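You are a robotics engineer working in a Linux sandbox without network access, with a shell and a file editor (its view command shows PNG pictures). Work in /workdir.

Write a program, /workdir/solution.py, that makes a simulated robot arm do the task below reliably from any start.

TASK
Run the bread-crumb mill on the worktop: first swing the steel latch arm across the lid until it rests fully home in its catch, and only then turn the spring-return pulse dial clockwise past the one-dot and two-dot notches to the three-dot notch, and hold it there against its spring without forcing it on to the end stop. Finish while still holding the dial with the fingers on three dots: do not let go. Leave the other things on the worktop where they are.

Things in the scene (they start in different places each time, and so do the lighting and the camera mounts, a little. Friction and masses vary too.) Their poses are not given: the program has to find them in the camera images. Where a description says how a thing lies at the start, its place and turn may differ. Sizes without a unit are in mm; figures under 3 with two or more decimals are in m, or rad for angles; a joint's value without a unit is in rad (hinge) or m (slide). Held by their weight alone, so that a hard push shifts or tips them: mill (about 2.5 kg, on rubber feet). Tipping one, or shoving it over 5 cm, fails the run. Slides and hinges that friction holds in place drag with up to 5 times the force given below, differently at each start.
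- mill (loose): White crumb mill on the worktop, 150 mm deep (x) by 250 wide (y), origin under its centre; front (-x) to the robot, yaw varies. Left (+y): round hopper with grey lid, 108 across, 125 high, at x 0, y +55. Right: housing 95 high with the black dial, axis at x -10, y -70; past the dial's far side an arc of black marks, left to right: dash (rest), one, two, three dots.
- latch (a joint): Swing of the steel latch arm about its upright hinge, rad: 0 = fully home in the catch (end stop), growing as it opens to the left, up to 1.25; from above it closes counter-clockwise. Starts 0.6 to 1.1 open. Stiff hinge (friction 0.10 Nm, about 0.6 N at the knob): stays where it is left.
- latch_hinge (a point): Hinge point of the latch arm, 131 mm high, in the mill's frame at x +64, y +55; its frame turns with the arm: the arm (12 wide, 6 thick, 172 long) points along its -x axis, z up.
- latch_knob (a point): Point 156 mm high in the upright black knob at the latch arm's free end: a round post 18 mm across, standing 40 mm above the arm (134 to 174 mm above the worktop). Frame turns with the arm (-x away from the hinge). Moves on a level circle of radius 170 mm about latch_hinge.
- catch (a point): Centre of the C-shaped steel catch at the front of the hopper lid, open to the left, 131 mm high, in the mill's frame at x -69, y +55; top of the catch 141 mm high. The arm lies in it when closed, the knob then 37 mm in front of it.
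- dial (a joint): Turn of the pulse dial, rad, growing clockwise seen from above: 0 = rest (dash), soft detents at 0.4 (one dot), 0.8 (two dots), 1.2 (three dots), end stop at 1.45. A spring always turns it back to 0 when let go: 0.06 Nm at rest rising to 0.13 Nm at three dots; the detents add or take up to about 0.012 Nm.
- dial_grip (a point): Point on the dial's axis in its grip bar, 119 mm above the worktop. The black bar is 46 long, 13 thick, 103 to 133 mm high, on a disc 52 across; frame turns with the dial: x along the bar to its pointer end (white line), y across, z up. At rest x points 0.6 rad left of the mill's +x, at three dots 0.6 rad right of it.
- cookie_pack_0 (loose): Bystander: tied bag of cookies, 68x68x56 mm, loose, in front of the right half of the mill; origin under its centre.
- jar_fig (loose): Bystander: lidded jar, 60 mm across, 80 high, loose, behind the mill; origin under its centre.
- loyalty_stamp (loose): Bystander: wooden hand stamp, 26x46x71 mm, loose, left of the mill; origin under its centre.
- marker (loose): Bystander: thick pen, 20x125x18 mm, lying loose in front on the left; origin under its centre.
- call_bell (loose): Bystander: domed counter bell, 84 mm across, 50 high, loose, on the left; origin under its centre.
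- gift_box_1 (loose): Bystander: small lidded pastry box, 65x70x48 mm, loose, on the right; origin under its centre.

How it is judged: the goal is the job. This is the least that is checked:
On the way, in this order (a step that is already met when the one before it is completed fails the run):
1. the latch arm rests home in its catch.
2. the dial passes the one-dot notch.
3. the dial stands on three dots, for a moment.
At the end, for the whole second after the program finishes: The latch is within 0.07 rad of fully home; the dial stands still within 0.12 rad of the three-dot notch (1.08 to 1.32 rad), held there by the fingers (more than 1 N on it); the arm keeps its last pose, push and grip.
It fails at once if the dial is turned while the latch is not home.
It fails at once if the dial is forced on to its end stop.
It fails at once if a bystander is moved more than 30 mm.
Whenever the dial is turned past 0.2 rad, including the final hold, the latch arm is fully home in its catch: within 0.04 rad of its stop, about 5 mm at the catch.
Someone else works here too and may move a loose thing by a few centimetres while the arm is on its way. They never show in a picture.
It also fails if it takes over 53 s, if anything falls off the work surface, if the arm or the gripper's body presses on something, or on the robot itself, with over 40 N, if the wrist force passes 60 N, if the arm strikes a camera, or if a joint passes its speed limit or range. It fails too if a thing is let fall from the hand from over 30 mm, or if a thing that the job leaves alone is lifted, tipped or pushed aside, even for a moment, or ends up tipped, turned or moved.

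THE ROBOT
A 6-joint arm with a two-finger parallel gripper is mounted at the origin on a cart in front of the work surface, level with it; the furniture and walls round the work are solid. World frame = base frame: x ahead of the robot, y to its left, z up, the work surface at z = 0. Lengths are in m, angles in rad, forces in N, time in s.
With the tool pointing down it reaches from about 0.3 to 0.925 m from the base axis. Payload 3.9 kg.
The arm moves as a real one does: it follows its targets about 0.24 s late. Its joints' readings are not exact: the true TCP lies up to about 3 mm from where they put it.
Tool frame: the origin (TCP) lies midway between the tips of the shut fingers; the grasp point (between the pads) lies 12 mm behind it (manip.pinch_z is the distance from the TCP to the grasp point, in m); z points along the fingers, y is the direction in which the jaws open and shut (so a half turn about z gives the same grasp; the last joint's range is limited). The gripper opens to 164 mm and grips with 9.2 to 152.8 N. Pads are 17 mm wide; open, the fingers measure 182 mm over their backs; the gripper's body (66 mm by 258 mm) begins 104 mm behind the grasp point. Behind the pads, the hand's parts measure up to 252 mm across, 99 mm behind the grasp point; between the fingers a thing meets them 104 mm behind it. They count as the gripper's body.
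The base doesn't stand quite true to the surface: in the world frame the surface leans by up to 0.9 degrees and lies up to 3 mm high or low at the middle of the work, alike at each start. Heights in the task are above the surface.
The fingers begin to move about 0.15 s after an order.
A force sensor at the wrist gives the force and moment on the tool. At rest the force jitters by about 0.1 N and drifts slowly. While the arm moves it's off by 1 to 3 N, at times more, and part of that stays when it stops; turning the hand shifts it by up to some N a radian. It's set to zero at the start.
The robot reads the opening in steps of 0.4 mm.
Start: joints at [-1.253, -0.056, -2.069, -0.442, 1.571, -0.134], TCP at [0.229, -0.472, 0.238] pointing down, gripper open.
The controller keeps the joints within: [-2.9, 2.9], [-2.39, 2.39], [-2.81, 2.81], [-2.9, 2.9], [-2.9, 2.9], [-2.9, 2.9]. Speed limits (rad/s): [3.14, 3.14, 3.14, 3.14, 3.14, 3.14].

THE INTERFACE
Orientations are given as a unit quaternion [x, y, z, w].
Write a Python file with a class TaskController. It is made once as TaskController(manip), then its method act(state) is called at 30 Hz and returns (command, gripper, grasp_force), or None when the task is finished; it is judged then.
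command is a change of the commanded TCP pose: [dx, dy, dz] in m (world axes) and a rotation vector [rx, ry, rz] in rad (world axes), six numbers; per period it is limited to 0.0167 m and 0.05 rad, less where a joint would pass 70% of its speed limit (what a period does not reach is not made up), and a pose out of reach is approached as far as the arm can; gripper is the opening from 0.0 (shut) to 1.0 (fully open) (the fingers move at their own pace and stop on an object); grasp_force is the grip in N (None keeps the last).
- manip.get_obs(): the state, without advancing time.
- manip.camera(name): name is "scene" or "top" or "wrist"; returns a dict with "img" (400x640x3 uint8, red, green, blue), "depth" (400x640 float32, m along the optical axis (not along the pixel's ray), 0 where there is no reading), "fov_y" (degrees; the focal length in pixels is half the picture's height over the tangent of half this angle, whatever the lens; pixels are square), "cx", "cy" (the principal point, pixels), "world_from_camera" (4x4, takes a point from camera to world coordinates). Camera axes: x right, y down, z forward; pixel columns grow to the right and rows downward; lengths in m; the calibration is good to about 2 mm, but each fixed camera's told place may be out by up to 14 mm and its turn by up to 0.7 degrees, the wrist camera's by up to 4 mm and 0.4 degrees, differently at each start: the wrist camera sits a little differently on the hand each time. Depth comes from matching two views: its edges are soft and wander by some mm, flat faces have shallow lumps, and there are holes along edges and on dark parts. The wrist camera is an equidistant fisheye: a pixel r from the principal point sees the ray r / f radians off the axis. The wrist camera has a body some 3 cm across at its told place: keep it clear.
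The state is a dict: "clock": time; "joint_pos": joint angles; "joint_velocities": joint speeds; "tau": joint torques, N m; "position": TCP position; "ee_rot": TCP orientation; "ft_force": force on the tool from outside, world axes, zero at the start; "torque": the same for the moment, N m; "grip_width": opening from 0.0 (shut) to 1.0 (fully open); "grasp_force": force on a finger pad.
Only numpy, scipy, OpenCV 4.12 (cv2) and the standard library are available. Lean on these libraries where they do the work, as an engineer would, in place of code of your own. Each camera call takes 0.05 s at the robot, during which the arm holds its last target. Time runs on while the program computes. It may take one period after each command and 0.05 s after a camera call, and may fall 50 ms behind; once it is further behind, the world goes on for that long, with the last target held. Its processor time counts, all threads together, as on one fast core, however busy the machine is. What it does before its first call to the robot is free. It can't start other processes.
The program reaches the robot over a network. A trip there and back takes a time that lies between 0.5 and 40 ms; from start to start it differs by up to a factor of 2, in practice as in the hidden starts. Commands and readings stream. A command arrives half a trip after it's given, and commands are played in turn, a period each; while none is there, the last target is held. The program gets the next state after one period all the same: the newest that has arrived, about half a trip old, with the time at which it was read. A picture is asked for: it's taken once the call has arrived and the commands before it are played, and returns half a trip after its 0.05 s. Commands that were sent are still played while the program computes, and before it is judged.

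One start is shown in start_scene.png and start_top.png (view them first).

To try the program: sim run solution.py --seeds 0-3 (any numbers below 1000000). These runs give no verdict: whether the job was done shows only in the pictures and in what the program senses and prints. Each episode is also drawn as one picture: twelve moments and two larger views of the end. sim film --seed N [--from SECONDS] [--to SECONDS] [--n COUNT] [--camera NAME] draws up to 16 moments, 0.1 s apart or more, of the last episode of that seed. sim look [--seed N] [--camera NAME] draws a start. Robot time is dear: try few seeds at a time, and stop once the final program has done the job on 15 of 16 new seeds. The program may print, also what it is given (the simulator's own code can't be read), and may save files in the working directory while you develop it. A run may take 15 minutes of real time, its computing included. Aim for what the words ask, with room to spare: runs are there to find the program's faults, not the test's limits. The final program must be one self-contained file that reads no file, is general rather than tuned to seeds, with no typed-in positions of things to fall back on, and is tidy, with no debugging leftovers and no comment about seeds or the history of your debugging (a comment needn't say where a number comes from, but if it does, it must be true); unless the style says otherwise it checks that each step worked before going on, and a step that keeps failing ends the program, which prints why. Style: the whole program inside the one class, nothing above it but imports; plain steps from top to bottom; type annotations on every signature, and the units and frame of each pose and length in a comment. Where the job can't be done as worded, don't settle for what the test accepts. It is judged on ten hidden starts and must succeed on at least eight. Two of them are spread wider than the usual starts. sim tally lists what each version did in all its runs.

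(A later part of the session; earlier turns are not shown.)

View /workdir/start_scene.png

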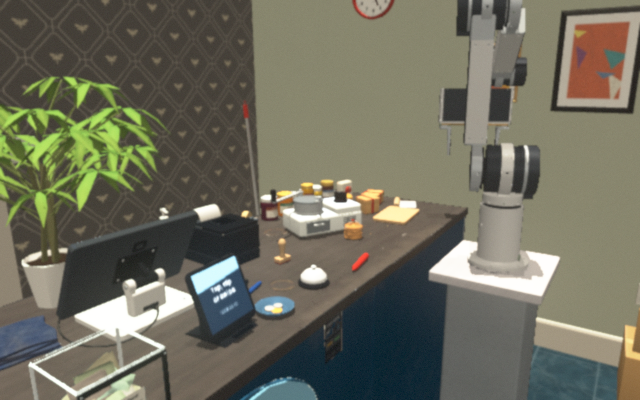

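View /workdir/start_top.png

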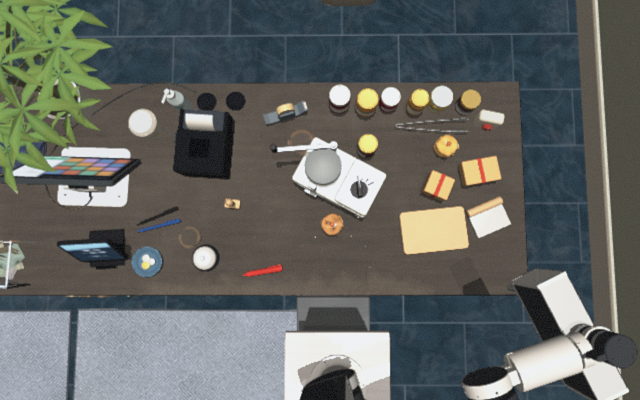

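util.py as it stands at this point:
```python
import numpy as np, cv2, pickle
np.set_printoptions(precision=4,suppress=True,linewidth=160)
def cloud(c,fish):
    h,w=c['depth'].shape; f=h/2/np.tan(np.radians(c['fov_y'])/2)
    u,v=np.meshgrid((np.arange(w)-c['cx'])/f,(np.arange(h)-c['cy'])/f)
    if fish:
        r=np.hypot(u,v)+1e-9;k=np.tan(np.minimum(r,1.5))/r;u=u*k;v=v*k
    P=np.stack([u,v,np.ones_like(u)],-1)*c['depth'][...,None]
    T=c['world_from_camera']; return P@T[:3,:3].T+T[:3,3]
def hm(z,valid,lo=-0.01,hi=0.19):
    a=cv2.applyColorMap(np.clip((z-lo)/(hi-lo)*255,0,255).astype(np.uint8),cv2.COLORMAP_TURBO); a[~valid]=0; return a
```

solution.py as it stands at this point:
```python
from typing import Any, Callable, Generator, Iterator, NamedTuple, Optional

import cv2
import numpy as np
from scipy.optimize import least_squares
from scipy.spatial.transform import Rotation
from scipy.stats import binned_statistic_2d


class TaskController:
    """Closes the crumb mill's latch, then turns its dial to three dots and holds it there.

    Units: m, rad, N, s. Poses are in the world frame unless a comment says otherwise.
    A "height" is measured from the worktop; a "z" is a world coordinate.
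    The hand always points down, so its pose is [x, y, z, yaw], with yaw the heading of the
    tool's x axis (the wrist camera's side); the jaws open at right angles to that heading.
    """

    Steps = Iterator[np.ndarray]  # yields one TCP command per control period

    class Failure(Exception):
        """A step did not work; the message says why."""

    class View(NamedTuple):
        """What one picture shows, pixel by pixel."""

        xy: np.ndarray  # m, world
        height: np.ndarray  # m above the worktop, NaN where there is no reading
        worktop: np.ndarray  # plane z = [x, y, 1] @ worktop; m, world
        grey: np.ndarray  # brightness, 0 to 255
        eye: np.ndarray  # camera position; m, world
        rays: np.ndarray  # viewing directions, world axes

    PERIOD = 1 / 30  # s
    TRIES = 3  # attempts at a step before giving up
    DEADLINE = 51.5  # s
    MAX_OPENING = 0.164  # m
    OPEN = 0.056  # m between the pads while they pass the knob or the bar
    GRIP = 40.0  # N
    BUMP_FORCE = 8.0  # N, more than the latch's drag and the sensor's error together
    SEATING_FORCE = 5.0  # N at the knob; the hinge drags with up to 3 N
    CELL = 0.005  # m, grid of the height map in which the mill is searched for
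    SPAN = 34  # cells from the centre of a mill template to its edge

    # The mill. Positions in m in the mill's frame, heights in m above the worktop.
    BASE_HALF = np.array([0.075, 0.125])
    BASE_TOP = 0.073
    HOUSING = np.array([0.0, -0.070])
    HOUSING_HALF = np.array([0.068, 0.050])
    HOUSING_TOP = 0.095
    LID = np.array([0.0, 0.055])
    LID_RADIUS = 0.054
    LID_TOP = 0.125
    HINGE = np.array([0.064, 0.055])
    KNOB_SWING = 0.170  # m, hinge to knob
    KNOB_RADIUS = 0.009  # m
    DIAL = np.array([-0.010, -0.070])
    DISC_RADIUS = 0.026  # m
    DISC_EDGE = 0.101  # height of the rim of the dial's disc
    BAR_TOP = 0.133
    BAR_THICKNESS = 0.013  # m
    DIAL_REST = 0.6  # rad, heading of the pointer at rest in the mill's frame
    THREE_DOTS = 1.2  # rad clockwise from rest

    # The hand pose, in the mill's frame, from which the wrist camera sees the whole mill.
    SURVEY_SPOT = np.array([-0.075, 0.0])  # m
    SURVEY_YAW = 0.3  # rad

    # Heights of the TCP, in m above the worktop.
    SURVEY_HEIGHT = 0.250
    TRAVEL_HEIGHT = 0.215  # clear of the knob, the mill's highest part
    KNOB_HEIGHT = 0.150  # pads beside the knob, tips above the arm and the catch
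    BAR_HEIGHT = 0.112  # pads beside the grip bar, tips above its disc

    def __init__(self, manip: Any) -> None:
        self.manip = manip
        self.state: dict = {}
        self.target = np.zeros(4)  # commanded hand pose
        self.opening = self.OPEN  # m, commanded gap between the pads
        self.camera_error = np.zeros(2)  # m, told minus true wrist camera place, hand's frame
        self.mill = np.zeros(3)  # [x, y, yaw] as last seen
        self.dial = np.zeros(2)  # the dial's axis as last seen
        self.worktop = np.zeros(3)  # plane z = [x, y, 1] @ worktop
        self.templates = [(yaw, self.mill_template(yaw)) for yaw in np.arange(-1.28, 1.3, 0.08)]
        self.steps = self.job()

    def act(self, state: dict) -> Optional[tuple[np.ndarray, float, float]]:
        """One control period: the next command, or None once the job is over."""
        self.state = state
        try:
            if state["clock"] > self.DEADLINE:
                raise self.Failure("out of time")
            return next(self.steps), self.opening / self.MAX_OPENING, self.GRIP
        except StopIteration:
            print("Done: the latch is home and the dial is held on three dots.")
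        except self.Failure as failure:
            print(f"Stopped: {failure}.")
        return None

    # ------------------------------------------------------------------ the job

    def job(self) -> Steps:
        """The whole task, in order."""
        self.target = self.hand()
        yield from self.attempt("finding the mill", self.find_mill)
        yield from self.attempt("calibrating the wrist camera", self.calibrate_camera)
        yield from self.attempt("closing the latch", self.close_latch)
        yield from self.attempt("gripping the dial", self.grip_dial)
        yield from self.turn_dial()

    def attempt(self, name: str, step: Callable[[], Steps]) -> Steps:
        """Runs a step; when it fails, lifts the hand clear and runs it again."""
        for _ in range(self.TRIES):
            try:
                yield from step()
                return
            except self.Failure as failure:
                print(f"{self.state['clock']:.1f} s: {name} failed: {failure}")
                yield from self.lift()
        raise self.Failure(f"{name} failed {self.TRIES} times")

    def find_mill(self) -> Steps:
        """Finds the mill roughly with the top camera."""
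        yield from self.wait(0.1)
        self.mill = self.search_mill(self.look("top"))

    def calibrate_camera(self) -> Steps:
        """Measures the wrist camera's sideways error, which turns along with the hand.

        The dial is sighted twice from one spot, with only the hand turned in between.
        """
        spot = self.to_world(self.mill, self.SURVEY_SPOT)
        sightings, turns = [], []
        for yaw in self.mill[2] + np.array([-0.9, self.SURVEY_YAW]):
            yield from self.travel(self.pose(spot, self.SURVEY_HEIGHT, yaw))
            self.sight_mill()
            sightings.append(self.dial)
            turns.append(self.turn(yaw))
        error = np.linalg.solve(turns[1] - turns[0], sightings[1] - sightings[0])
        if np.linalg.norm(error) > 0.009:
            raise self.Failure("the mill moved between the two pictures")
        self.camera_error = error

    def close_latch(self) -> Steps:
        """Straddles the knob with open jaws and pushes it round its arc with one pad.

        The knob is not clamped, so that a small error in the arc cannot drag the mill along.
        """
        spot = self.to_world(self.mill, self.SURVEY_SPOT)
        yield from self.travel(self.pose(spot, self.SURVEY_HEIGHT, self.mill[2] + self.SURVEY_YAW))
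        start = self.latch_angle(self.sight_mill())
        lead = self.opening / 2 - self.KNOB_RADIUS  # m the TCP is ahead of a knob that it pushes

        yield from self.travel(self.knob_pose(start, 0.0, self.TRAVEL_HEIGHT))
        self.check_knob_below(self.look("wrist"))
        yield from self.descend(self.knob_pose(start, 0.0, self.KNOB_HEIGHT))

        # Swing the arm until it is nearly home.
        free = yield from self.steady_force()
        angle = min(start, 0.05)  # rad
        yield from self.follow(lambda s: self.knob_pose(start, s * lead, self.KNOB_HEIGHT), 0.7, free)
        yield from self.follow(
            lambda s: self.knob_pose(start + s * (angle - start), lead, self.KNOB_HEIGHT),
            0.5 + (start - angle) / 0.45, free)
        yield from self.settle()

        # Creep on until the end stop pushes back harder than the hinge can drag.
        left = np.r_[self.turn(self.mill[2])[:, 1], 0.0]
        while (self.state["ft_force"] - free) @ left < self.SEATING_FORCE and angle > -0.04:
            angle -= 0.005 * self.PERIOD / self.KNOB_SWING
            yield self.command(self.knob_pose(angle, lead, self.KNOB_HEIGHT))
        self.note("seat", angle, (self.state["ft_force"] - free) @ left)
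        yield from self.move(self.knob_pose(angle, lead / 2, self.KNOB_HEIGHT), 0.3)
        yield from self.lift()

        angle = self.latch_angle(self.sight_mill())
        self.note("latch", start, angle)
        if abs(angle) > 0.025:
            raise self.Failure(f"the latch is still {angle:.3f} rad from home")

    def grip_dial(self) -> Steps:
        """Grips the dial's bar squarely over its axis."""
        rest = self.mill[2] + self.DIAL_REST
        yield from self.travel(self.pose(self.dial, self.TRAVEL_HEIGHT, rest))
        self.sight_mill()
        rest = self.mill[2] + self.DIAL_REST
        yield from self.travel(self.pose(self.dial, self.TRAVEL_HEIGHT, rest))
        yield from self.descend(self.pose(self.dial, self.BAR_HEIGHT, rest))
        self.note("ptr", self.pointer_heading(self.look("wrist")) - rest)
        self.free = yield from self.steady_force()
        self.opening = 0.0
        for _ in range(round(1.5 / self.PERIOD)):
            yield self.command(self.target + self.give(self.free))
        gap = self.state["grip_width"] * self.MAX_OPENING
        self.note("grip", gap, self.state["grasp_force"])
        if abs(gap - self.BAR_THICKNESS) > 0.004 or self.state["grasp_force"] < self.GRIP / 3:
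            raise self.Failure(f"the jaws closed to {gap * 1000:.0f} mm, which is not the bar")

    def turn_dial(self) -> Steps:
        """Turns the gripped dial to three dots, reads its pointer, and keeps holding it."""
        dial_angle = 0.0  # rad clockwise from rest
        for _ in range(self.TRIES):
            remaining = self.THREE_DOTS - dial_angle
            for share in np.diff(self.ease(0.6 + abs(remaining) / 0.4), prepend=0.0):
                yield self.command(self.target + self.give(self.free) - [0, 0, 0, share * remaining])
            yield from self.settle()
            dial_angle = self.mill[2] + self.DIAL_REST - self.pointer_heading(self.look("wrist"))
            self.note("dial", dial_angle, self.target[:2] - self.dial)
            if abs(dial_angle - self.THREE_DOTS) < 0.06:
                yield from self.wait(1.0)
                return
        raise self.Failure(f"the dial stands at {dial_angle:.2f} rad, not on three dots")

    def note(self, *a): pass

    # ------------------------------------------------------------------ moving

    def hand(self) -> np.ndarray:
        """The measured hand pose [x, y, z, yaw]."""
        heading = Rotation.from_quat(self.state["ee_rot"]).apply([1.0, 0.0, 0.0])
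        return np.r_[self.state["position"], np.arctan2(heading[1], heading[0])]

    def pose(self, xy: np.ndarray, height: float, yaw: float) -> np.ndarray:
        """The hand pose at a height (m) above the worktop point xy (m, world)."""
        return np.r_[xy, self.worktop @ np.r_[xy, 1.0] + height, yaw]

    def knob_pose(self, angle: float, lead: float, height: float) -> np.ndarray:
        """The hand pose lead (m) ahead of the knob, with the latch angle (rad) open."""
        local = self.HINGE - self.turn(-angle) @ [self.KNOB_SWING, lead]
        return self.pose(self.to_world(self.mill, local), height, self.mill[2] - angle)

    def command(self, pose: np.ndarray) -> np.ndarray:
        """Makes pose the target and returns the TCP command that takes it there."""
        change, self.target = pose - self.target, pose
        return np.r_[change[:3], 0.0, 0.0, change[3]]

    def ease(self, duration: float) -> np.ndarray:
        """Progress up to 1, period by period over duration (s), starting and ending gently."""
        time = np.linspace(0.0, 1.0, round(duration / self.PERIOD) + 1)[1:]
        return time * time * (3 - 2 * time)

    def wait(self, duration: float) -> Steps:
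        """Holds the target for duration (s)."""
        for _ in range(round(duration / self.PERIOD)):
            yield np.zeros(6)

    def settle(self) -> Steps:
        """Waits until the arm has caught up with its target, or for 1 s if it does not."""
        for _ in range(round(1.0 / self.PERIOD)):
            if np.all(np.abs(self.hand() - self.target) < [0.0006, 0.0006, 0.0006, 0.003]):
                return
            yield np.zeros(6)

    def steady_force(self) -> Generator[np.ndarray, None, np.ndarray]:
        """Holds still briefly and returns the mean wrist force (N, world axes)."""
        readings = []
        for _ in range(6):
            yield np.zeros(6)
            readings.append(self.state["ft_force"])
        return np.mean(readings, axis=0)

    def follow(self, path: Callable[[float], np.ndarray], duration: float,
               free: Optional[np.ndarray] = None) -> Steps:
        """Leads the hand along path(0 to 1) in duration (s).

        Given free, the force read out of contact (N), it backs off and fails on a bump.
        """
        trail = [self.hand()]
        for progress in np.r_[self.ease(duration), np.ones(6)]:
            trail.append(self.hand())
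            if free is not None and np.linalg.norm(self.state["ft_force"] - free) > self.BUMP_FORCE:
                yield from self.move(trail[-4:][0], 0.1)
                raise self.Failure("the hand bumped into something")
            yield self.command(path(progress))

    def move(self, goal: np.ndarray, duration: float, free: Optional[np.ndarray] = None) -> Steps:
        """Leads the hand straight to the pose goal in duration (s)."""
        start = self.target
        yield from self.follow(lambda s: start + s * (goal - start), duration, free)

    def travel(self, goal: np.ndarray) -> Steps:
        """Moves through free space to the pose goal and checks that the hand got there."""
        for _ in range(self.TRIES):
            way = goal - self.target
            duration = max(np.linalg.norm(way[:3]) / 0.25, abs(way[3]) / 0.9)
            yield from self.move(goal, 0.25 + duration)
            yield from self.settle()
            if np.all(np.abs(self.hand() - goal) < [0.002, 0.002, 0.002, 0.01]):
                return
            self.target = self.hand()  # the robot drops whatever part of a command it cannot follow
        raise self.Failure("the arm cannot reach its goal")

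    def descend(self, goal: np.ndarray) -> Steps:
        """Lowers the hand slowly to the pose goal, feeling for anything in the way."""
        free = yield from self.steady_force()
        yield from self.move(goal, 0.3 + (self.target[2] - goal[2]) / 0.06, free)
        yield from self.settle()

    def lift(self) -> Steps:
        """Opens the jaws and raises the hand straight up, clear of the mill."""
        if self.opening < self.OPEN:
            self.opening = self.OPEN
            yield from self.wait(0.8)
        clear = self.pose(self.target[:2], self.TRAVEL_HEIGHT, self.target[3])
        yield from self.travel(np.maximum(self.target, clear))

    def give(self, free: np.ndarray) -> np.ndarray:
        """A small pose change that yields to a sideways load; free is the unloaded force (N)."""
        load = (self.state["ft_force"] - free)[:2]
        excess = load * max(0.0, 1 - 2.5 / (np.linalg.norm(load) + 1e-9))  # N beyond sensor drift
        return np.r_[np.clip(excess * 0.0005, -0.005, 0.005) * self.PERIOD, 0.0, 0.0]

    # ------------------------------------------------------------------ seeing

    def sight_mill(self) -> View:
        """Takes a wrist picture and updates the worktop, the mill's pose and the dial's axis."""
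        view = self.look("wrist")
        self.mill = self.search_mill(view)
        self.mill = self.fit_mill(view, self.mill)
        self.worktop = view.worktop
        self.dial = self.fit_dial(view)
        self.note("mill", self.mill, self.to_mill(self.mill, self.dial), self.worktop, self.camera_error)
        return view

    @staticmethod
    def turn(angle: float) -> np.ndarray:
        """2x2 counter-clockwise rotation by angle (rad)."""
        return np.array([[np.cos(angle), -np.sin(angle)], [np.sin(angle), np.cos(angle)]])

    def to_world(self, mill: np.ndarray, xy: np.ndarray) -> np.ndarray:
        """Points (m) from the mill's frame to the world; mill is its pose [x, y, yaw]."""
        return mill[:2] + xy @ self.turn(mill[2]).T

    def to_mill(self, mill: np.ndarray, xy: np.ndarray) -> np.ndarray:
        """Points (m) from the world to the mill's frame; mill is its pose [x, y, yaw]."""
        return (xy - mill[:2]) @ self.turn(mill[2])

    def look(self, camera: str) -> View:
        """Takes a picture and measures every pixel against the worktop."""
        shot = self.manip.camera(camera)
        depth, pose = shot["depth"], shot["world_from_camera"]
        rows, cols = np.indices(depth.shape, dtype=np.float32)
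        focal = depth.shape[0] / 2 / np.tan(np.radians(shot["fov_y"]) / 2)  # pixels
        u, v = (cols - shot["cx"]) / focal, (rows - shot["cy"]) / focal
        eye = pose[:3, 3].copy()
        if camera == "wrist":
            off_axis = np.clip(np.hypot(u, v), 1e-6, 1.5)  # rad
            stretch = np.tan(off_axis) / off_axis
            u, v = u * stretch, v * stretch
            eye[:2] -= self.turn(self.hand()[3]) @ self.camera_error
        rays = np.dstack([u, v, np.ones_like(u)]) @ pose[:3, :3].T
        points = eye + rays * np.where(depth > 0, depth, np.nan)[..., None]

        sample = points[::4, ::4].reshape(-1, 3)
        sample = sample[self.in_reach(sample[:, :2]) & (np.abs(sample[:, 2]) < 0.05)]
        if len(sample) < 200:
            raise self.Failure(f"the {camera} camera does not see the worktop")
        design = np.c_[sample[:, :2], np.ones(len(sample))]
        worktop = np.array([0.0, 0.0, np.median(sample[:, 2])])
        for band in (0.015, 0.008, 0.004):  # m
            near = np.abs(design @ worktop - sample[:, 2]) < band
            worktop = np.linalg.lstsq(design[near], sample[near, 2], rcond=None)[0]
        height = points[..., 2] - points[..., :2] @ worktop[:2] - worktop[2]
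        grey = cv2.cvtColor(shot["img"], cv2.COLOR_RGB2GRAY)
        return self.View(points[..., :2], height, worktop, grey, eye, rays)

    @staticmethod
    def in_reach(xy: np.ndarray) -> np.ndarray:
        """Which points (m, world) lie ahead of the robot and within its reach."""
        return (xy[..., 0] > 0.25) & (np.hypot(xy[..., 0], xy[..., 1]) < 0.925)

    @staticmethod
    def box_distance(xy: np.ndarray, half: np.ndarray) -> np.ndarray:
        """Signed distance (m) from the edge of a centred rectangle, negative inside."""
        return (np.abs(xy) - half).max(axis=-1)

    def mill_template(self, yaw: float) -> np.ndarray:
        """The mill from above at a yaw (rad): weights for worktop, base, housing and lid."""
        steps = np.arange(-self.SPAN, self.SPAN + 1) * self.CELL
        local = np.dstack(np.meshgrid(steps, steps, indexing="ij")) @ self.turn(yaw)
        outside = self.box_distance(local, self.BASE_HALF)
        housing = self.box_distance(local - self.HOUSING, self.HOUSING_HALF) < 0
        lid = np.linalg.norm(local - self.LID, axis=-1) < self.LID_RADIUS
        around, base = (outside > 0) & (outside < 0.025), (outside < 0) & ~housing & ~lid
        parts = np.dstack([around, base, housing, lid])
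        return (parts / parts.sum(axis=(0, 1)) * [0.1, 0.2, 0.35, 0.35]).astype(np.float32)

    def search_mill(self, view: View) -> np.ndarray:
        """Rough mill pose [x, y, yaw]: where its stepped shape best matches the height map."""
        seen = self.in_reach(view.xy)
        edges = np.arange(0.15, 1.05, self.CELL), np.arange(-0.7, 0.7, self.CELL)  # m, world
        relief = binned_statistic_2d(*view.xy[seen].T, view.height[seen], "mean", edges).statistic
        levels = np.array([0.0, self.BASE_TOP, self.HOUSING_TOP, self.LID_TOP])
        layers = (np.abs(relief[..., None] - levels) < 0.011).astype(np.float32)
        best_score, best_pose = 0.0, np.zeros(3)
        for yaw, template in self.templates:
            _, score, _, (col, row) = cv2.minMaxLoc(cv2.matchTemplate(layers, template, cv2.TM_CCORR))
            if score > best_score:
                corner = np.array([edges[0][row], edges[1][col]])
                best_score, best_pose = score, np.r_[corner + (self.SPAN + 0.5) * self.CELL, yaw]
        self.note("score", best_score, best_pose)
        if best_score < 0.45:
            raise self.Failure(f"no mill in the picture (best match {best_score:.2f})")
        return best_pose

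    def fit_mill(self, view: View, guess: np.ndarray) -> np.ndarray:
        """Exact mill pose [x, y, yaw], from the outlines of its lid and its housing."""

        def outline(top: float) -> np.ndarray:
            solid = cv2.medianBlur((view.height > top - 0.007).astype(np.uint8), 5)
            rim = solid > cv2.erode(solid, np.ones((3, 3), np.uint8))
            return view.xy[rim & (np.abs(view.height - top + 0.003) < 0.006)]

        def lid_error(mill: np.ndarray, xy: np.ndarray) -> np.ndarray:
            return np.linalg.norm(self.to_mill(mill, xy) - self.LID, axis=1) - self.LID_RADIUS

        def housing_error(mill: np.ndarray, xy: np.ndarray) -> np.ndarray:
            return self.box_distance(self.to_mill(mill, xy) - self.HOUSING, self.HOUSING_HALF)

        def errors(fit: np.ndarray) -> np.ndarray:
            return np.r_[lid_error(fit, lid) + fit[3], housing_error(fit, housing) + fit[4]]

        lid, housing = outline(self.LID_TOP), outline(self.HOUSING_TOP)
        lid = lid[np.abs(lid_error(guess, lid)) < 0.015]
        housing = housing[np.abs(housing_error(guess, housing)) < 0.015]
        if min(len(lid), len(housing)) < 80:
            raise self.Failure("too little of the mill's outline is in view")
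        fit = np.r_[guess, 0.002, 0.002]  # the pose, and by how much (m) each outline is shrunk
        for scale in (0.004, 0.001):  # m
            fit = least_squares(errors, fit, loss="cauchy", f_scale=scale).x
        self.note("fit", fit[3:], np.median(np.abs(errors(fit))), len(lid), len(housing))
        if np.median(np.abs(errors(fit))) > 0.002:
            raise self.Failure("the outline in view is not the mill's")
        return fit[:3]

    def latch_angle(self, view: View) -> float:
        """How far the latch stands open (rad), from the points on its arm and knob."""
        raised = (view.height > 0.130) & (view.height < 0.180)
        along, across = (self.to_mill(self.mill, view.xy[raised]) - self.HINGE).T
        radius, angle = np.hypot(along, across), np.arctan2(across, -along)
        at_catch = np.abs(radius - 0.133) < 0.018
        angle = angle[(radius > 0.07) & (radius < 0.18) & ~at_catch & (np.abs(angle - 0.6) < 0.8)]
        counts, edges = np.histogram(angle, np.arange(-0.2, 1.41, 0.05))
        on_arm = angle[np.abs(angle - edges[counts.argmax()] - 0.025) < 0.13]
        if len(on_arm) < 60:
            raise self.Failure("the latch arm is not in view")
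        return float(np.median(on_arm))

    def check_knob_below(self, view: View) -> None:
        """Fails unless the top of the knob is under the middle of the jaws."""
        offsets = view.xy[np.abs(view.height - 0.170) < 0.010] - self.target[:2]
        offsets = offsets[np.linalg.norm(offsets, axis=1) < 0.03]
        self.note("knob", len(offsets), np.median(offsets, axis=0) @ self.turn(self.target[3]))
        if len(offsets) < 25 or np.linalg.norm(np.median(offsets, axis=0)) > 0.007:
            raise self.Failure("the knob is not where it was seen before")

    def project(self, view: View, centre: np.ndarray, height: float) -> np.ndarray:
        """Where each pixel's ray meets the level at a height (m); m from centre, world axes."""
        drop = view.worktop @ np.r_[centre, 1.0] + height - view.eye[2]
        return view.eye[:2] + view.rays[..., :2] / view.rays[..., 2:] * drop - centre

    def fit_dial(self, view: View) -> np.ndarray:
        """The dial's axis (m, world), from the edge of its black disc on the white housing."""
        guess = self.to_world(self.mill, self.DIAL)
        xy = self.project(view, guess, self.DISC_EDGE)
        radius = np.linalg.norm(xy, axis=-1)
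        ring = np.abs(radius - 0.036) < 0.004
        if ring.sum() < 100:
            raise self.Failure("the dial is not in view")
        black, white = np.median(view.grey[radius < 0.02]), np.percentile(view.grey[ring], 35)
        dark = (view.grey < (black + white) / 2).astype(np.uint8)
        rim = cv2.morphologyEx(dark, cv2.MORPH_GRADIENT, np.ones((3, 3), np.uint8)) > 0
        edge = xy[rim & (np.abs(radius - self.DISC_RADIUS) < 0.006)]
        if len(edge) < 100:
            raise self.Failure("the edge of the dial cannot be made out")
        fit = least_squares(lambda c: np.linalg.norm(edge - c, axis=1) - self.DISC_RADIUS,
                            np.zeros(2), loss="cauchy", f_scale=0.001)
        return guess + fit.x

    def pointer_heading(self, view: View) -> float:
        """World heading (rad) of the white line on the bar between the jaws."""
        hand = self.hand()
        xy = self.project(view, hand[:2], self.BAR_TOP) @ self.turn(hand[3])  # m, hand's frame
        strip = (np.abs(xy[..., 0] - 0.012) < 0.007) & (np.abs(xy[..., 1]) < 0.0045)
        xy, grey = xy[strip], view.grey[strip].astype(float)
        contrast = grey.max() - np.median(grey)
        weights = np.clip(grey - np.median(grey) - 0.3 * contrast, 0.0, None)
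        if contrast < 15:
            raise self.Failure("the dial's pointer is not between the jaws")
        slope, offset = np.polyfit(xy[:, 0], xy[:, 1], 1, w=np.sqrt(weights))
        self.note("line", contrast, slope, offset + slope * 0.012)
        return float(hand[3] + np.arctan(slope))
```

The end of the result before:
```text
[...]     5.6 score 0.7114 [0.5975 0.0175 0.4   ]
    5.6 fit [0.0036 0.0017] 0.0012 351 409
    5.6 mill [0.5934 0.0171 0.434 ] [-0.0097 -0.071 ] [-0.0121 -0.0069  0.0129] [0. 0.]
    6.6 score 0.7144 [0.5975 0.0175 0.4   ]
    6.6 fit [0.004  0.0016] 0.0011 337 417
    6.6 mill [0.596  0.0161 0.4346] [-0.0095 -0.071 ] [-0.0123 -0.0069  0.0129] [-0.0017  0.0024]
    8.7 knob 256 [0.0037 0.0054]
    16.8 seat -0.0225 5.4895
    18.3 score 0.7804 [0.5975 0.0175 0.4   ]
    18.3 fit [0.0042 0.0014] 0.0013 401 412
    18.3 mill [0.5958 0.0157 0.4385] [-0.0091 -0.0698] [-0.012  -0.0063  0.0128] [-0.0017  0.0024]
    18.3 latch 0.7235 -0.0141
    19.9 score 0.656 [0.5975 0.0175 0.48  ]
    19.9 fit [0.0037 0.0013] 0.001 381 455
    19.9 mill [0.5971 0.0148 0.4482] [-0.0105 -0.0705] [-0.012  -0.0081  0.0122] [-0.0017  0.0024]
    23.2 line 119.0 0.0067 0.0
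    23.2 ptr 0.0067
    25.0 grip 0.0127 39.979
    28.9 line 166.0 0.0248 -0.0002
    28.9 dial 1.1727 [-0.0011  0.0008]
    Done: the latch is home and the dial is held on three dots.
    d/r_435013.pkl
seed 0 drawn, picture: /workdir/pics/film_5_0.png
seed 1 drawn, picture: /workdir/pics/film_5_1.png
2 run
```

```bash
cd /workdir; cat > plot.py <<'E'
from util import *
import sys
rows=[]
for f in sys.argv[1:]:
    d=pickle.load(open(f,'rb'));L=d['log'];t=L[:,0]
    im=np.full((420,1500,3),255,np.uint8);X=lambda t:(t-6)*50
    def ln(y,c): cv2.polylines(im,[np.c_[X(t),y].astype(np.int32)],0,c,1,cv2.LINE_AA)
    for k in range(-15,16,5): cv2.line(im,(0,160-k*10),(1500,160-k*10),(220,220,220)); cv2.putText(im,str(k),(0,160-k*10),0,.4,0)
    for k in range(6,36): cv2.line(im,(X(k),0),(X(k),420),(235,235,235)); cv2.putText(im,str(k),(X(k),415),0,.4,0)
    c,s=np.cos(L[:,8]),np.sin(L[:,8])
    ln(160-10*(c*L[:,9]+s*L[:,10]),(0,0,255));ln(160-10*(-s*L[:,9]+c*L[:,10]),(0,160,0));ln(160-10*L[:,11],(255,0,0))
    cv2.line(im,(0,360),(1500,360),(200,200,200)); ln(360-200*L[:,14],(160,0,160)); ln(400-L[:,16],(0,160,200))
    rows.append(im)
cv2.imwrite('m.png',np.vstack(rows))
E
python3 plot.py d/r_445217.pkl d/r_435013.pkl
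python3 -c "
from util import *
r=[]
for f in ('445217','435013'):
  d=pickle.load(open(f'd/r_{f}.pkl','rb'));r.append(np.vstack([c['img'][:280,:,::-1] for c in d['shots'][4:]]))
cv2.imwrite('m2.png',np.hstack(r))"
```

View /workdir/m.png

View /workdir/m2.png

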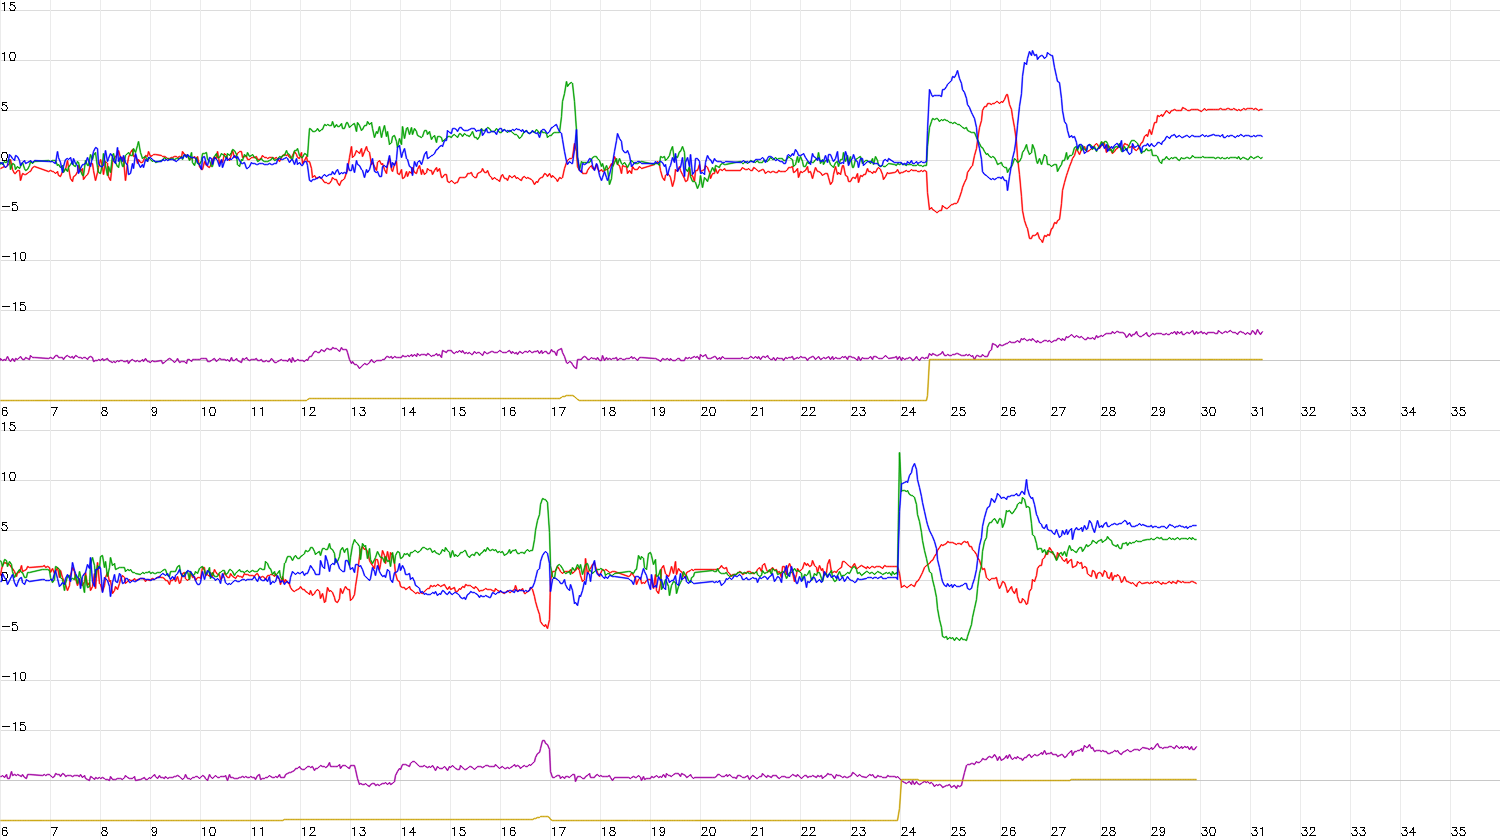

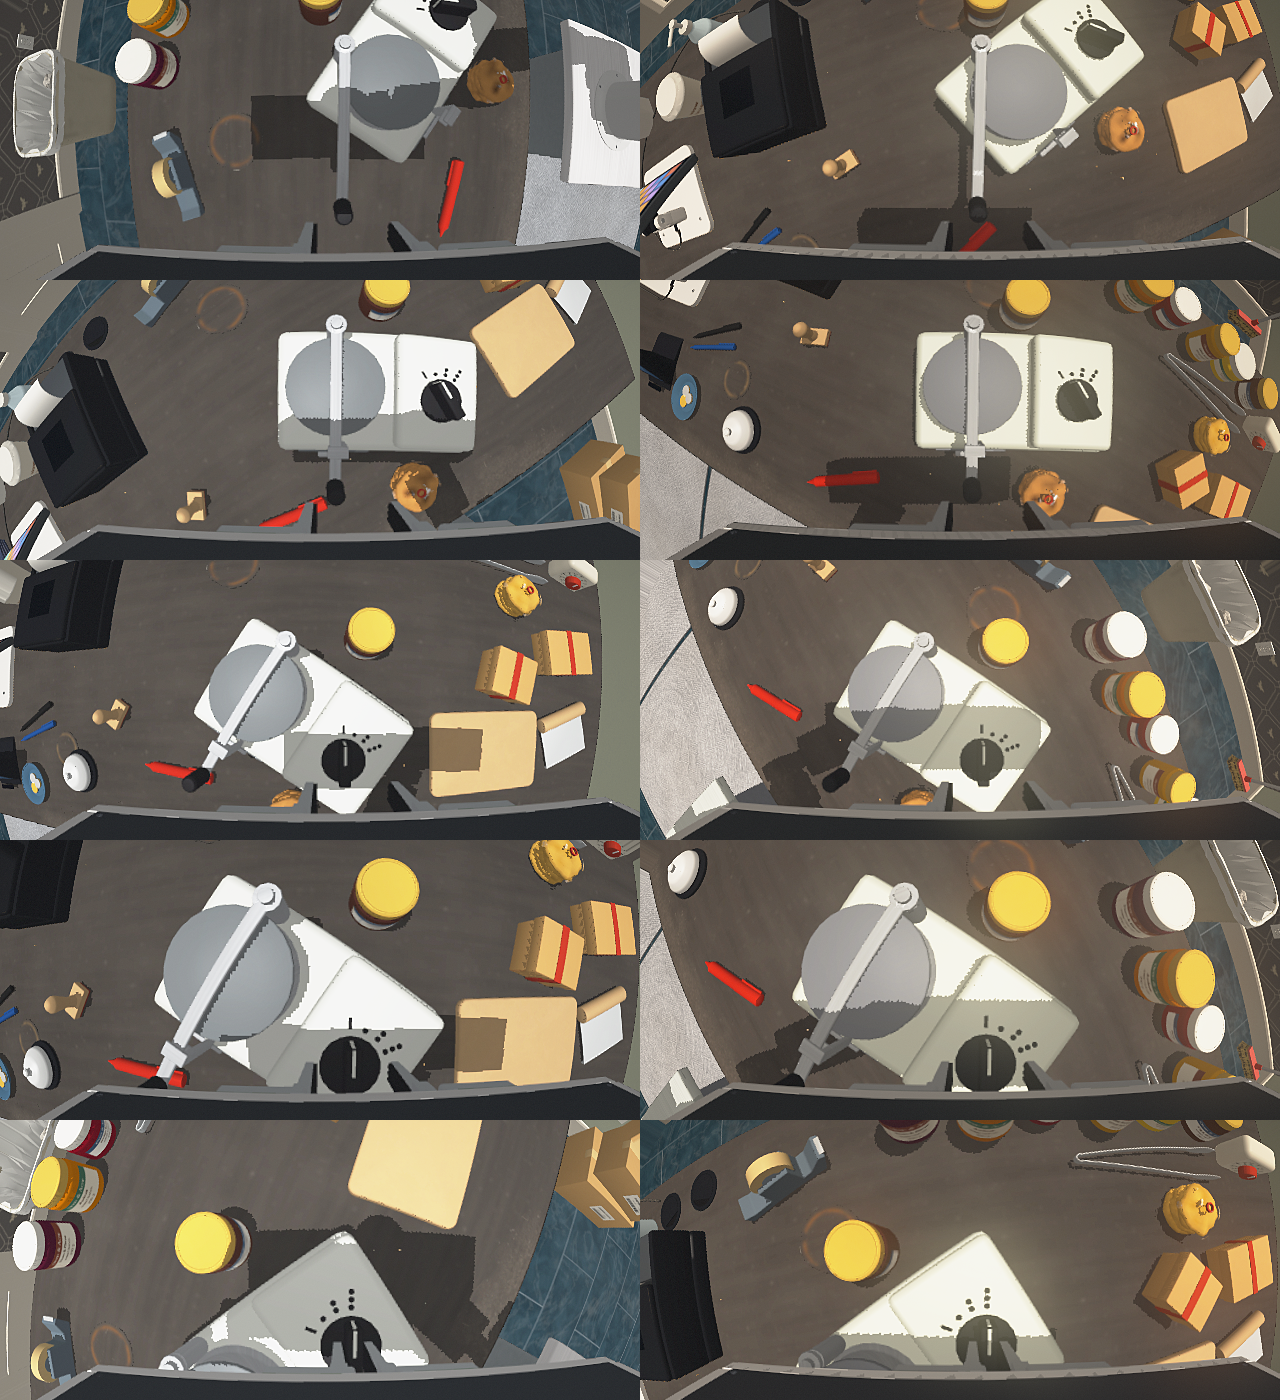

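```bash
cd /workdir; python3 - <<'E'
s=open('solution.py').read()
a=s.index("    def close_latch"); b=s.index("    def note(")
s=s[:a]+'''    def close_latch(self) -> Steps:
        """Straddles the knob with open jaws and pushes it round its arc with one pad.

        The knob is not clamped, so that a small error in the arc cannot drag the mill along.
        """
        # Read the latch from above, then go down round the knob.
        spot = self.to_world(self.mill, self.SURVEY_SPOT)
        yield from self.travel(self.pose(spot, self.SURVEY_HEIGHT, self.mill[2] + self.SURVEY_YAW))
        start = self.latch_angle(self.sight_mill())
        yield from self.travel(self.knob_pose(start, 0.0, self.OVER_KNOB_HEIGHT))
        self.check_knob_below(self.look("wrist"))
        yield from self.descend(self.knob_pose(start, 0.0, self.KNOB_HEIGHT))

        # Bring the pad to the knob and swing the arm until it is nearly home.
        free = yield from self.steady_force()
        lead = self.OPEN / 2 - self.KNOB_RADIUS  # m the TCP is ahead of a knob that it pushes
        angle = min(start, 0.05)  # rad
        arc = start + (angle - start) * self.ease(0.5 + (start - angle) / 0.45)
        yield from self.move(self.knob_pose(start, lead, self.KNOB_HEIGHT), 0.7, free)
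        yield from self.follow([self.knob_pose(a, lead, self.KNOB_HEIGHT) for a in arc], free)

        # Creep on until the end stop pushes back clearly harder than the hinge drags.
        left = np.r_[self.turn(self.mill[2])[:, 1], 0.0]  # the mill's +y in world axes
        drag = ((yield from self.steady_force()) - free) @ left  # N
        seated = max(drag + 2.5, self.MAX_DRAG + 1.5)  # N
        while (self.state["ft_force"] - free) @ left < seated and angle > -0.045:
            angle -= self.CREEP_SPEED * self.PERIOD / self.KNOB_SWING
            yield self.command(self.knob_pose(angle, lead, self.KNOB_HEIGHT))
        self.note("seat", angle, drag, (self.state["ft_force"] - free) @ left)

        # Let go and look.
        yield from self.move(self.knob_pose(angle, lead / 2, self.KNOB_HEIGHT), 0.3)
        yield from self.lift()
        angle = self.latch_angle(self.sight_mill())
        self.note("latch", start, angle)
        if angle > 0.02:
            raise self.Failure(f"the latch is still {angle:.3f} rad from home")

    def grip_dial(self) -> Steps:
        """Grips the dial's bar squarely over its axis, the camera on the pointer's side."""
        yield from self.travel(self.dial_pose(self.TRAVEL_HEIGHT))
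        self.note("latch2", self.latch_angle(self.sight_mill()))
        yield from self.travel(self.dial_pose(self.OVER_BAR_HEIGHT))
        self.dial = self.fit_dial(self.look("wrist"))
        self.note("dial2", self.dial - self.target[:2])
        if np.linalg.norm(self.dial - self.target[:2]) > 0.004:
            raise self.Failure("the dial is not where it was seen before")
        yield from self.descend(self.dial_pose(self.BAR_HEIGHT))

        self.unloaded = yield from self.steady_force()
        self.opening = 0.0
        for _ in range(round(1.5 / self.PERIOD)):
            yield self.command(self.target + self.give())
        self.check_grip()

    def turn_dial(self) -> Steps:
        """Turns the gripped dial to three dots, reads its pointer, and keeps holding it."""
        remaining = self.THREE_DOTS  # rad, clockwise
        for _ in range(self.TRIES):
            for share in np.diff(self.ease(0.6 + abs(remaining) / 0.4), prepend=0.0):
                yield self.command(self.target + self.give() - [0.0, 0.0, 0.0, share * remaining])
            yield from self.settle()
            self.check_grip()
            angle = self.mill[2] + self.DIAL_REST - self.pointer_heading(self.look("wrist"))
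            self.note("dial", angle, self.target[:2] - self.dial)
            remaining = self.THREE_DOTS - angle
            if abs(remaining) < 0.05:
                yield from self.wait(1.0)
                return
            if abs(remaining) > 0.2:  # acting on a false reading this large risks the end stop
                break
        raise self.Failure(f"the dial reads {angle:.2f} rad, which is not three dots")

    def check_grip(self) -> None:
        """Fails unless the jaws squeeze something as thick as the dial's bar."""
        gap = self.state["grip_width"] * self.MAX_OPENING  # m
        if abs(gap - self.BAR_THICKNESS) > 0.003 or self.state["grasp_force"] < self.GRIP / 3:
            raise self.Failure(f"the jaws, {gap * 1000:.0f} mm apart, do not hold the bar")

'''+s[b:]
a=s.index("    def follow"); b=s.index("    def travel")
s=s[:a]+'''    def follow(self, path: list[np.ndarray], free: Optional[np.ndarray] = None) -> Steps:
        """Leads the hand through a path of poses, one per period, and lets it catch up.

        Given free, the force read out of contact (N), it backs off and fails on a bump.
        """
        trail = []
        for pose in path + path[-1:] * 6:
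            trail.append(self.hand())
            if free is not None and np.linalg.norm(self.state["ft_force"] - free) > self.BUMP_FORCE:
                yield self.command(trail[max(len(trail) - 5, 0)])
                raise self.Failure("the hand bumped into something")
            yield self.command(pose)

    def move(self, goal: np.ndarray, duration: float, free: Optional[np.ndarray] = None) -> Steps:
        """Leads the hand straight to the pose goal in duration (s); free as in follow."""
        path = [self.target + progress * (goal - self.target) for progress in self.ease(duration)]
        yield from self.follow(path, free)

'''+s[b:]
a=s.index("    def give"); b=s.index("    # ------------------------------------------------------------------ seeing")
s=s[:a]+'''    def give(self) -> np.ndarray:
        """One period's pose change that yields to a sideways load from the gripped dial."""
        load = (self.state["ft_force"] - self.unloaded)[:2]  # N
        excess = load * (1 - self.FORCE_ERROR / max(np.linalg.norm(load), self.FORCE_ERROR))
        return np.r_[excess * self.GIVE * self.PERIOD, 0.0, 0.0]

'''+s[b:]
s=s.replace('''    def command(self''','''    def dial_pose(self, height: float) -> np.ndarray:
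        """The hand pose on the dial's axis at a height (m), square to the bar at rest."""
        return self.pose(self.dial, height, self.mill[2] + self.DIAL_REST)

    def command(self''')
s=s.replace('''    BUMP_FORCE = 8.0  # N, more than the latch's drag and the sensor's error together
    SEATING_FORCE = 5.0  # N at the knob; the hinge drags with up to 3 N
''','''    MAX_DRAG = 3.0  # N at the knob, from the latch's hinge
    FORCE_ERROR = 2.0  # N of sideways load that may be only the sensor's error
    BUMP_FORCE = 10.0  # N, more than the latch's drag and the sensor's error together
    CREEP_SPEED = 0.004  # m/s of the knob on the last stretch into the catch
    GIVE = 0.0001  # m/s per N; small, as the contact is stiff and the arm lags
''')
s=s.replace('''    KNOB_HEIGHT =''','''    OVER_KNOB_HEIGHT = 0.195  # for a last look just above the knob
    KNOB_HEIGHT =''').replace('''    BAR_HEIGHT =''','''    OVER_BAR_HEIGHT = 0.152  # for a last look just above the grip bar
    BAR_HEIGHT =''')
s=s.replace('''        self.templates =''','''        self.unloaded = np.zeros(3)  # N, world axes: the wrist force just before gripping the dial
        self.templates =''')
s=s.replace("goal[2]) / 0.06, free","goal[2]) / 0.035, free").replace("axis=0)) > 0.007","axis=0)) > 0.010")
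s=s.replace('''        guess = self.to_world(self.mill, self.DIAL)
''','''
        def errors(shift: np.ndarray) -> np.ndarray:
            return np.linalg.norm(edge - shift, axis=1) - self.DISC_RADIUS

        guess = self.to_world(self.mill, self.DIAL)
''')
s=s.replace('''        fit = least_squares(lambda c: np.linalg.norm(edge - c, axis=1) - self.DISC_RADIUS,
                            np.zeros(2), loss="cauchy", f_scale=0.001)
        return guess + fit.x
''','''        fit = least_squares(errors, np.zeros(2), loss="cauchy", f_scale=0.001)
        self.note("disc", black, white, len(edge), np.mean(np.abs(fit.fun) < 0.0015))
        if np.mean(np.abs(fit.fun) < 0.0015) < 0.35:
            raise self.Failure("the edge in view is not the dial's")
        return guess + fit.x
''')
open('solution.py','w').write(s)
E
cat solution.py tail.txt > dbg.py; sim run dbg.py --seeds 2-5
```

```text
seed 2: ran (33.24 s, 1.14 s of it while the program computed)
  peaks (forces smoothed over 0.04 s; joint_speed as a share of its limit): {'wrist_N': 10.67, 'joint_speed': 0.43}
  printed:
    0.1 score 0.76 [ 0.6525  0.0075 -0.32  ]
    3.5 score 0.6619 [ 0.6375  0.0025 -0.24  ]
    3.5 fit [0.0038 0.0013] 0.0011 339 487
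    3.5 disc 40.0 175.0 403 0.665
    3.5 mill [ 0.639   0.0041 -0.2652] [-0.01   -0.0712] [-0.012  -0.0068  0.0101] [0. 0.]
    5.9 score 0.6965 [ 0.6425 -0.0025 -0.32  ]
    5.9 fit [0.0039 0.0013] 0.001 356 405
    5.9 disc 40.0 157.0 339 0.6873
    5.9 mill [ 0.6387  0.0004 -0.2742] [-0.0096 -0.0716] [-0.0091 -0.0094  0.0084] [0. 0.]
    6.9 score 0.7001 [ 0.6425  0.0025 -0.24  ]
    6.9 fit [0.0038 0.0013] 0.001 356 422
    6.9 disc 46.0 243.0 383 0.6292
    6.9 mill [ 0.642   0.0018 -0.2702] [-0.0098 -0.0717] [-0.0088 -0.0095  0.0083] [-0.0032 -0.0016]
    9.2 knob 292 [0.0016 0.0032]
    17.8 seat -0.0096 2.9236 5.6966
    19.4 score 0.7931 [ 0.6425  0.0025 -0.24  ]
    19.4 fit [0.0032 0.001 ] 0.0012 416 417
    19.4 disc 46.0 194.8 409 0.6601
    19.4 mill [ 0.6412  0.0022 -0.2654] [-0.0097 -0.0713] [-0.0099 -0.0096  0.0091] [-0.0032 -0.0016]
    19.4 latch 0.883 0.0039
    21.1 score 0.6616 [ 0.6425  0.0025 -0.24  ]
    21.1 fit [0.0042 0.0011] 0.0008 391 461
    21.1 disc 44.0 240.0 439 0.672
    21.1 mill [ 0.6419  0.0009 -0.2632] [-0.01   -0.0714] [-0.0089 -0.0093  0.0075] [-0.0032 -0.0016]
    21.1 latch2 -0.0078
    22.5 disc 30.0 139.0 484 0.7438
    22.5 dial2 [-0.0003  0.0011]
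    30.8 line 151.0 0.0002 0.0003
    30.8 dial 1.1988 [-0.0007  0.0005]
    Done: the latch is home and the dial is held on three dots.
    d/r_428598.pkl
seed 3: ran (30.99 s, 0.92 s of it while the program computed)
  peaks (forces smoothed over 0.04 s; joint_speed as a share of its limit): {'wrist_N': 11.39, 'joint_speed': 0.44}
  printed:
    0.1 score 0.7448 [ 0.6025 -0.0025 -0.08  ]
    3.3 score 0.6544 [ 0.6025  0.0075 -0.08  ]
    3.3 fit [0.0028 0.0005] 0.0008 256 492
    3.3 disc 115.0 247.0 401 0.7057
    3.3 mill [ 0.6029  0.0103 -0.0804] [-0.0099 -0.0712] [-0.0077 -0.0027  0.0069] [0. 0.]
    5.5 score 0.716 [ 0.6025  0.0075 -0.08  ]
    5.5 fit [0.003  0.0013] 0.001 357 429
    5.5 disc 36.0 141.0 400 0.6175
    5.5 mill [ 0.6024  0.0098 -0.0876] [-0.0099 -0.0723] [-0.0124 -0.004   0.0094] [0. 0.]
    6.4 score 0.7167 [ 0.6025  0.0075 -0.08  ]
    6.4 fit [0.0031 0.0011] 0.0009 364 418
    6.4 disc 36.0 141.0 396 0.5985
    6.4 mill [ 0.6045  0.0097 -0.0837] [-0.0103 -0.0722] [-0.0125 -0.0042  0.0094] [-0.0017  0.0004]
    8.4 knob 259 [0.0029 0.0026]
    16.4 seat -0.0104 0.5768 5.0776
    18.0 score 0.7972 [ 0.6075  0.0075 -0.08  ]
    18.0 fit [0.0033 0.0005] 0.001 417 409
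    18.0 disc 67.0 241.0 402 0.6219
    18.0 mill [ 0.6046  0.009  -0.0774] [-0.0097 -0.0709] [-0.0112 -0.0035  0.0089] [-0.0017  0.0004]
    18.0 latch 0.629 0.0
    19.6 score 0.6443 [ 0.6075  0.0125 -0.08  ]
    19.6 fit [0.003  0.0008] 0.0008 392 436
    19.6 disc 35.0 139.0 407 0.7445
    19.6 mill [ 0.6046  0.0095 -0.0775] [-0.0108 -0.0713] [-0.013  -0.0048  0.0096] [-0.0017  0.0004]
    19.6 latch2 -0.0076
    21.0 disc 34.0 138.0 512 0.7578
    21.0 dial2 [0.0002 0.0003]
    28.6 line 127.0 0.0072 -0.0012
    28.6 dial 1.1902 [-0.0007  0.0004]
    Done: the latch is home and the dial is held on three dots.
    d/r_442863.pkl
seed 4: ran (32.66 s, 0.99 s of it while the program computed)
  peaks (forces smoothed over 0.04 s; joint_speed as a share of its limit): {'wrist_N': 9.52, 'joint_speed': 0.42}
  printed:
    0.1 score 0.7139 [ 0.5925  0.0825 -0.32  ]
    3.6 score 0.6704 [ 0.6075  0.0775 -0.32  ]
    3.6 fit [0.0037 0.0019] 0.001 347 481
    3.6 disc 78.0 231.0 396 0.7399
    3.6 mill [ 0.6063  0.0779 -0.309 ] [-0.0088 -0.0706] [-0.0082 -0.0035  0.0048] [0. 0.]
    6.0 score 0.735 [ 0.6075  0.0775 -0.32  ]
    6.0 fit [0.0035 0.0013] 0.001 366 413
    6.0 disc 77.0 239.0 376 0.6596
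    6.0 mill [ 0.6075  0.0785 -0.304 ] [-0.0096 -0.0715] [-0.0111 -0.0056  0.0066] [0. 0.]
    6.9 score 0.705 [ 0.6075  0.0775 -0.32  ]
    6.9 fit [0.0039 0.0012] 0.001 365 421
    6.9 disc 74.0 239.0 358 0.6899
    6.9 mill [ 0.6074  0.0787 -0.3028] [-0.0097 -0.0715] [-0.011  -0.0055  0.0064] [ 0.0001 -0.0004]
    9.3 knob 294 [0.0031 0.0029]
    17.9 seat -0.0104 2.6437 5.5831
    19.5 score 0.7922 [ 0.6075  0.0775 -0.32  ]
    19.5 fit [0.004  0.0011] 0.001 399 397
    19.5 disc 69.0 233.0 395 0.6684
    19.5 mill [ 0.6071  0.0787 -0.3069] [-0.0089 -0.0707] [-0.0099 -0.0051  0.0057] [ 0.0001 -0.0004]
    19.5 latch 0.8874 -0.0056
    21.2 score 0.6381 [ 0.6075  0.0775 -0.24  ]
    21.2 fit [0.0035 0.0008] 0.0009 389 412
    21.2 disc 65.0 178.0 401 0.7531
    21.2 mill [ 0.6065  0.0773 -0.2943] [-0.0106 -0.0705] [-0.0118 -0.0061  0.0066] [ 0.0001 -0.0004]
    21.2 latch2 -0.006
    22.6 disc 57.0 168.0 506 0.7648
    22.6 dial2 [0.0003 0.0002]
    30.2 line 143.0 -0.0015 -0.0002
    30.2 dial 1.1994 [-0.0007  0.0003]
    Done: the latch is home and the dial is held on three dots.
    d/r_438790.pkl
seed 5: ran (31.6 s, 1.27 s of it while the program computed)
  peaks (forces smoothed over 0.04 s; joint_speed as a share of its limit): {'wrist_N': 11.44, 'joint_speed': 0.45}
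  printed:
    0.1 score 0.7266 [0.5275 0.0625 0.24  ]
    3.3 score 0.6533 [0.5325 0.0525 0.32  ]
    3.3 fit [0.0029 0.0007] 0.0009 299 487
    3.3 disc 92.0 242.0 385 0.787
    3.3 mill [0.5299 0.0551 0.3032] [-0.0092 -0.0712] [-0.0091 -0.0066  0.0038] [0. 0.]
    5.7 score 0.7088 [0.5325 0.0575 0.32  ]
    5.7 fit [0.003  0.0009] 0.0012 340 410
    5.7 disc 44.0 222.0 365 0.6712
    5.7 mill [0.5328 0.0578 0.3049] [-0.0099 -0.0715] [-0.0092 -0.0068  0.0038] [0. 0.]
    6.7 score 0.7079 [0.5325 0.0575 0.32  ]
    6.7 fit [0.0031 0.0008] 0.001 345 428
    6.7 disc 44.0 222.0 364 0.6923
    6.7 mill [0.5298 0.0587 0.3027] [-0.0098 -0.0719] [-0.009  -0.0068  0.0037] [ 0.0021 -0.002 ]
    8.8 knob 246 [0.0022 0.0028]
    17.0 seat -0.0135 1.8723 4.5573
    18.6 score 0.7999 [0.5325 0.0575 0.32  ]
    18.6 fit [0.0027 0.0003] 0.0008 398 413
    18.6 disc 64.0 239.0 398 0.6508
    18.6 mill [0.5295 0.0582 0.3059] [-0.0091 -0.0714] [-0.0094 -0.0072  0.0044] [ 0.0021 -0.002 ]
    18.6 latch 0.6624 -0.002
    20.2 score 0.6347 [0.5325 0.0575 0.32  ]
    20.2 fit [0.0029 0.0008] 0.0009 399 410
    20.2 disc 81.0 224.0 403 0.7469
    20.2 mill [0.5297 0.0582 0.3096] [-0.0103 -0.0708] [-0.0095 -0.0068  0.0036] [ 0.0021 -0.002 ]
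    20.2 latch2 -0.0061
    21.6 disc 42.0 191.0 494 0.7794
    21.6 dial2 [-0.0002  0.    ]
    29.2 line 170.0 -0.0041 0.0
    29.2 dial 1.2011 [-0.001   0.0006]
    Done: the latch is home and the dial is held on three dots.
    d/r_415978.pkl
seed 2 drawn, picture: /workdir/pics/film_9_2.png
seed 3 drawn, picture: /workdir/pics/film_9_3.png
seed 4 drawn, picture: /workdir/pics/film_9_4.png
seed 5 drawn, picture: /workdir/pics/film_9_5.png
4 run
```

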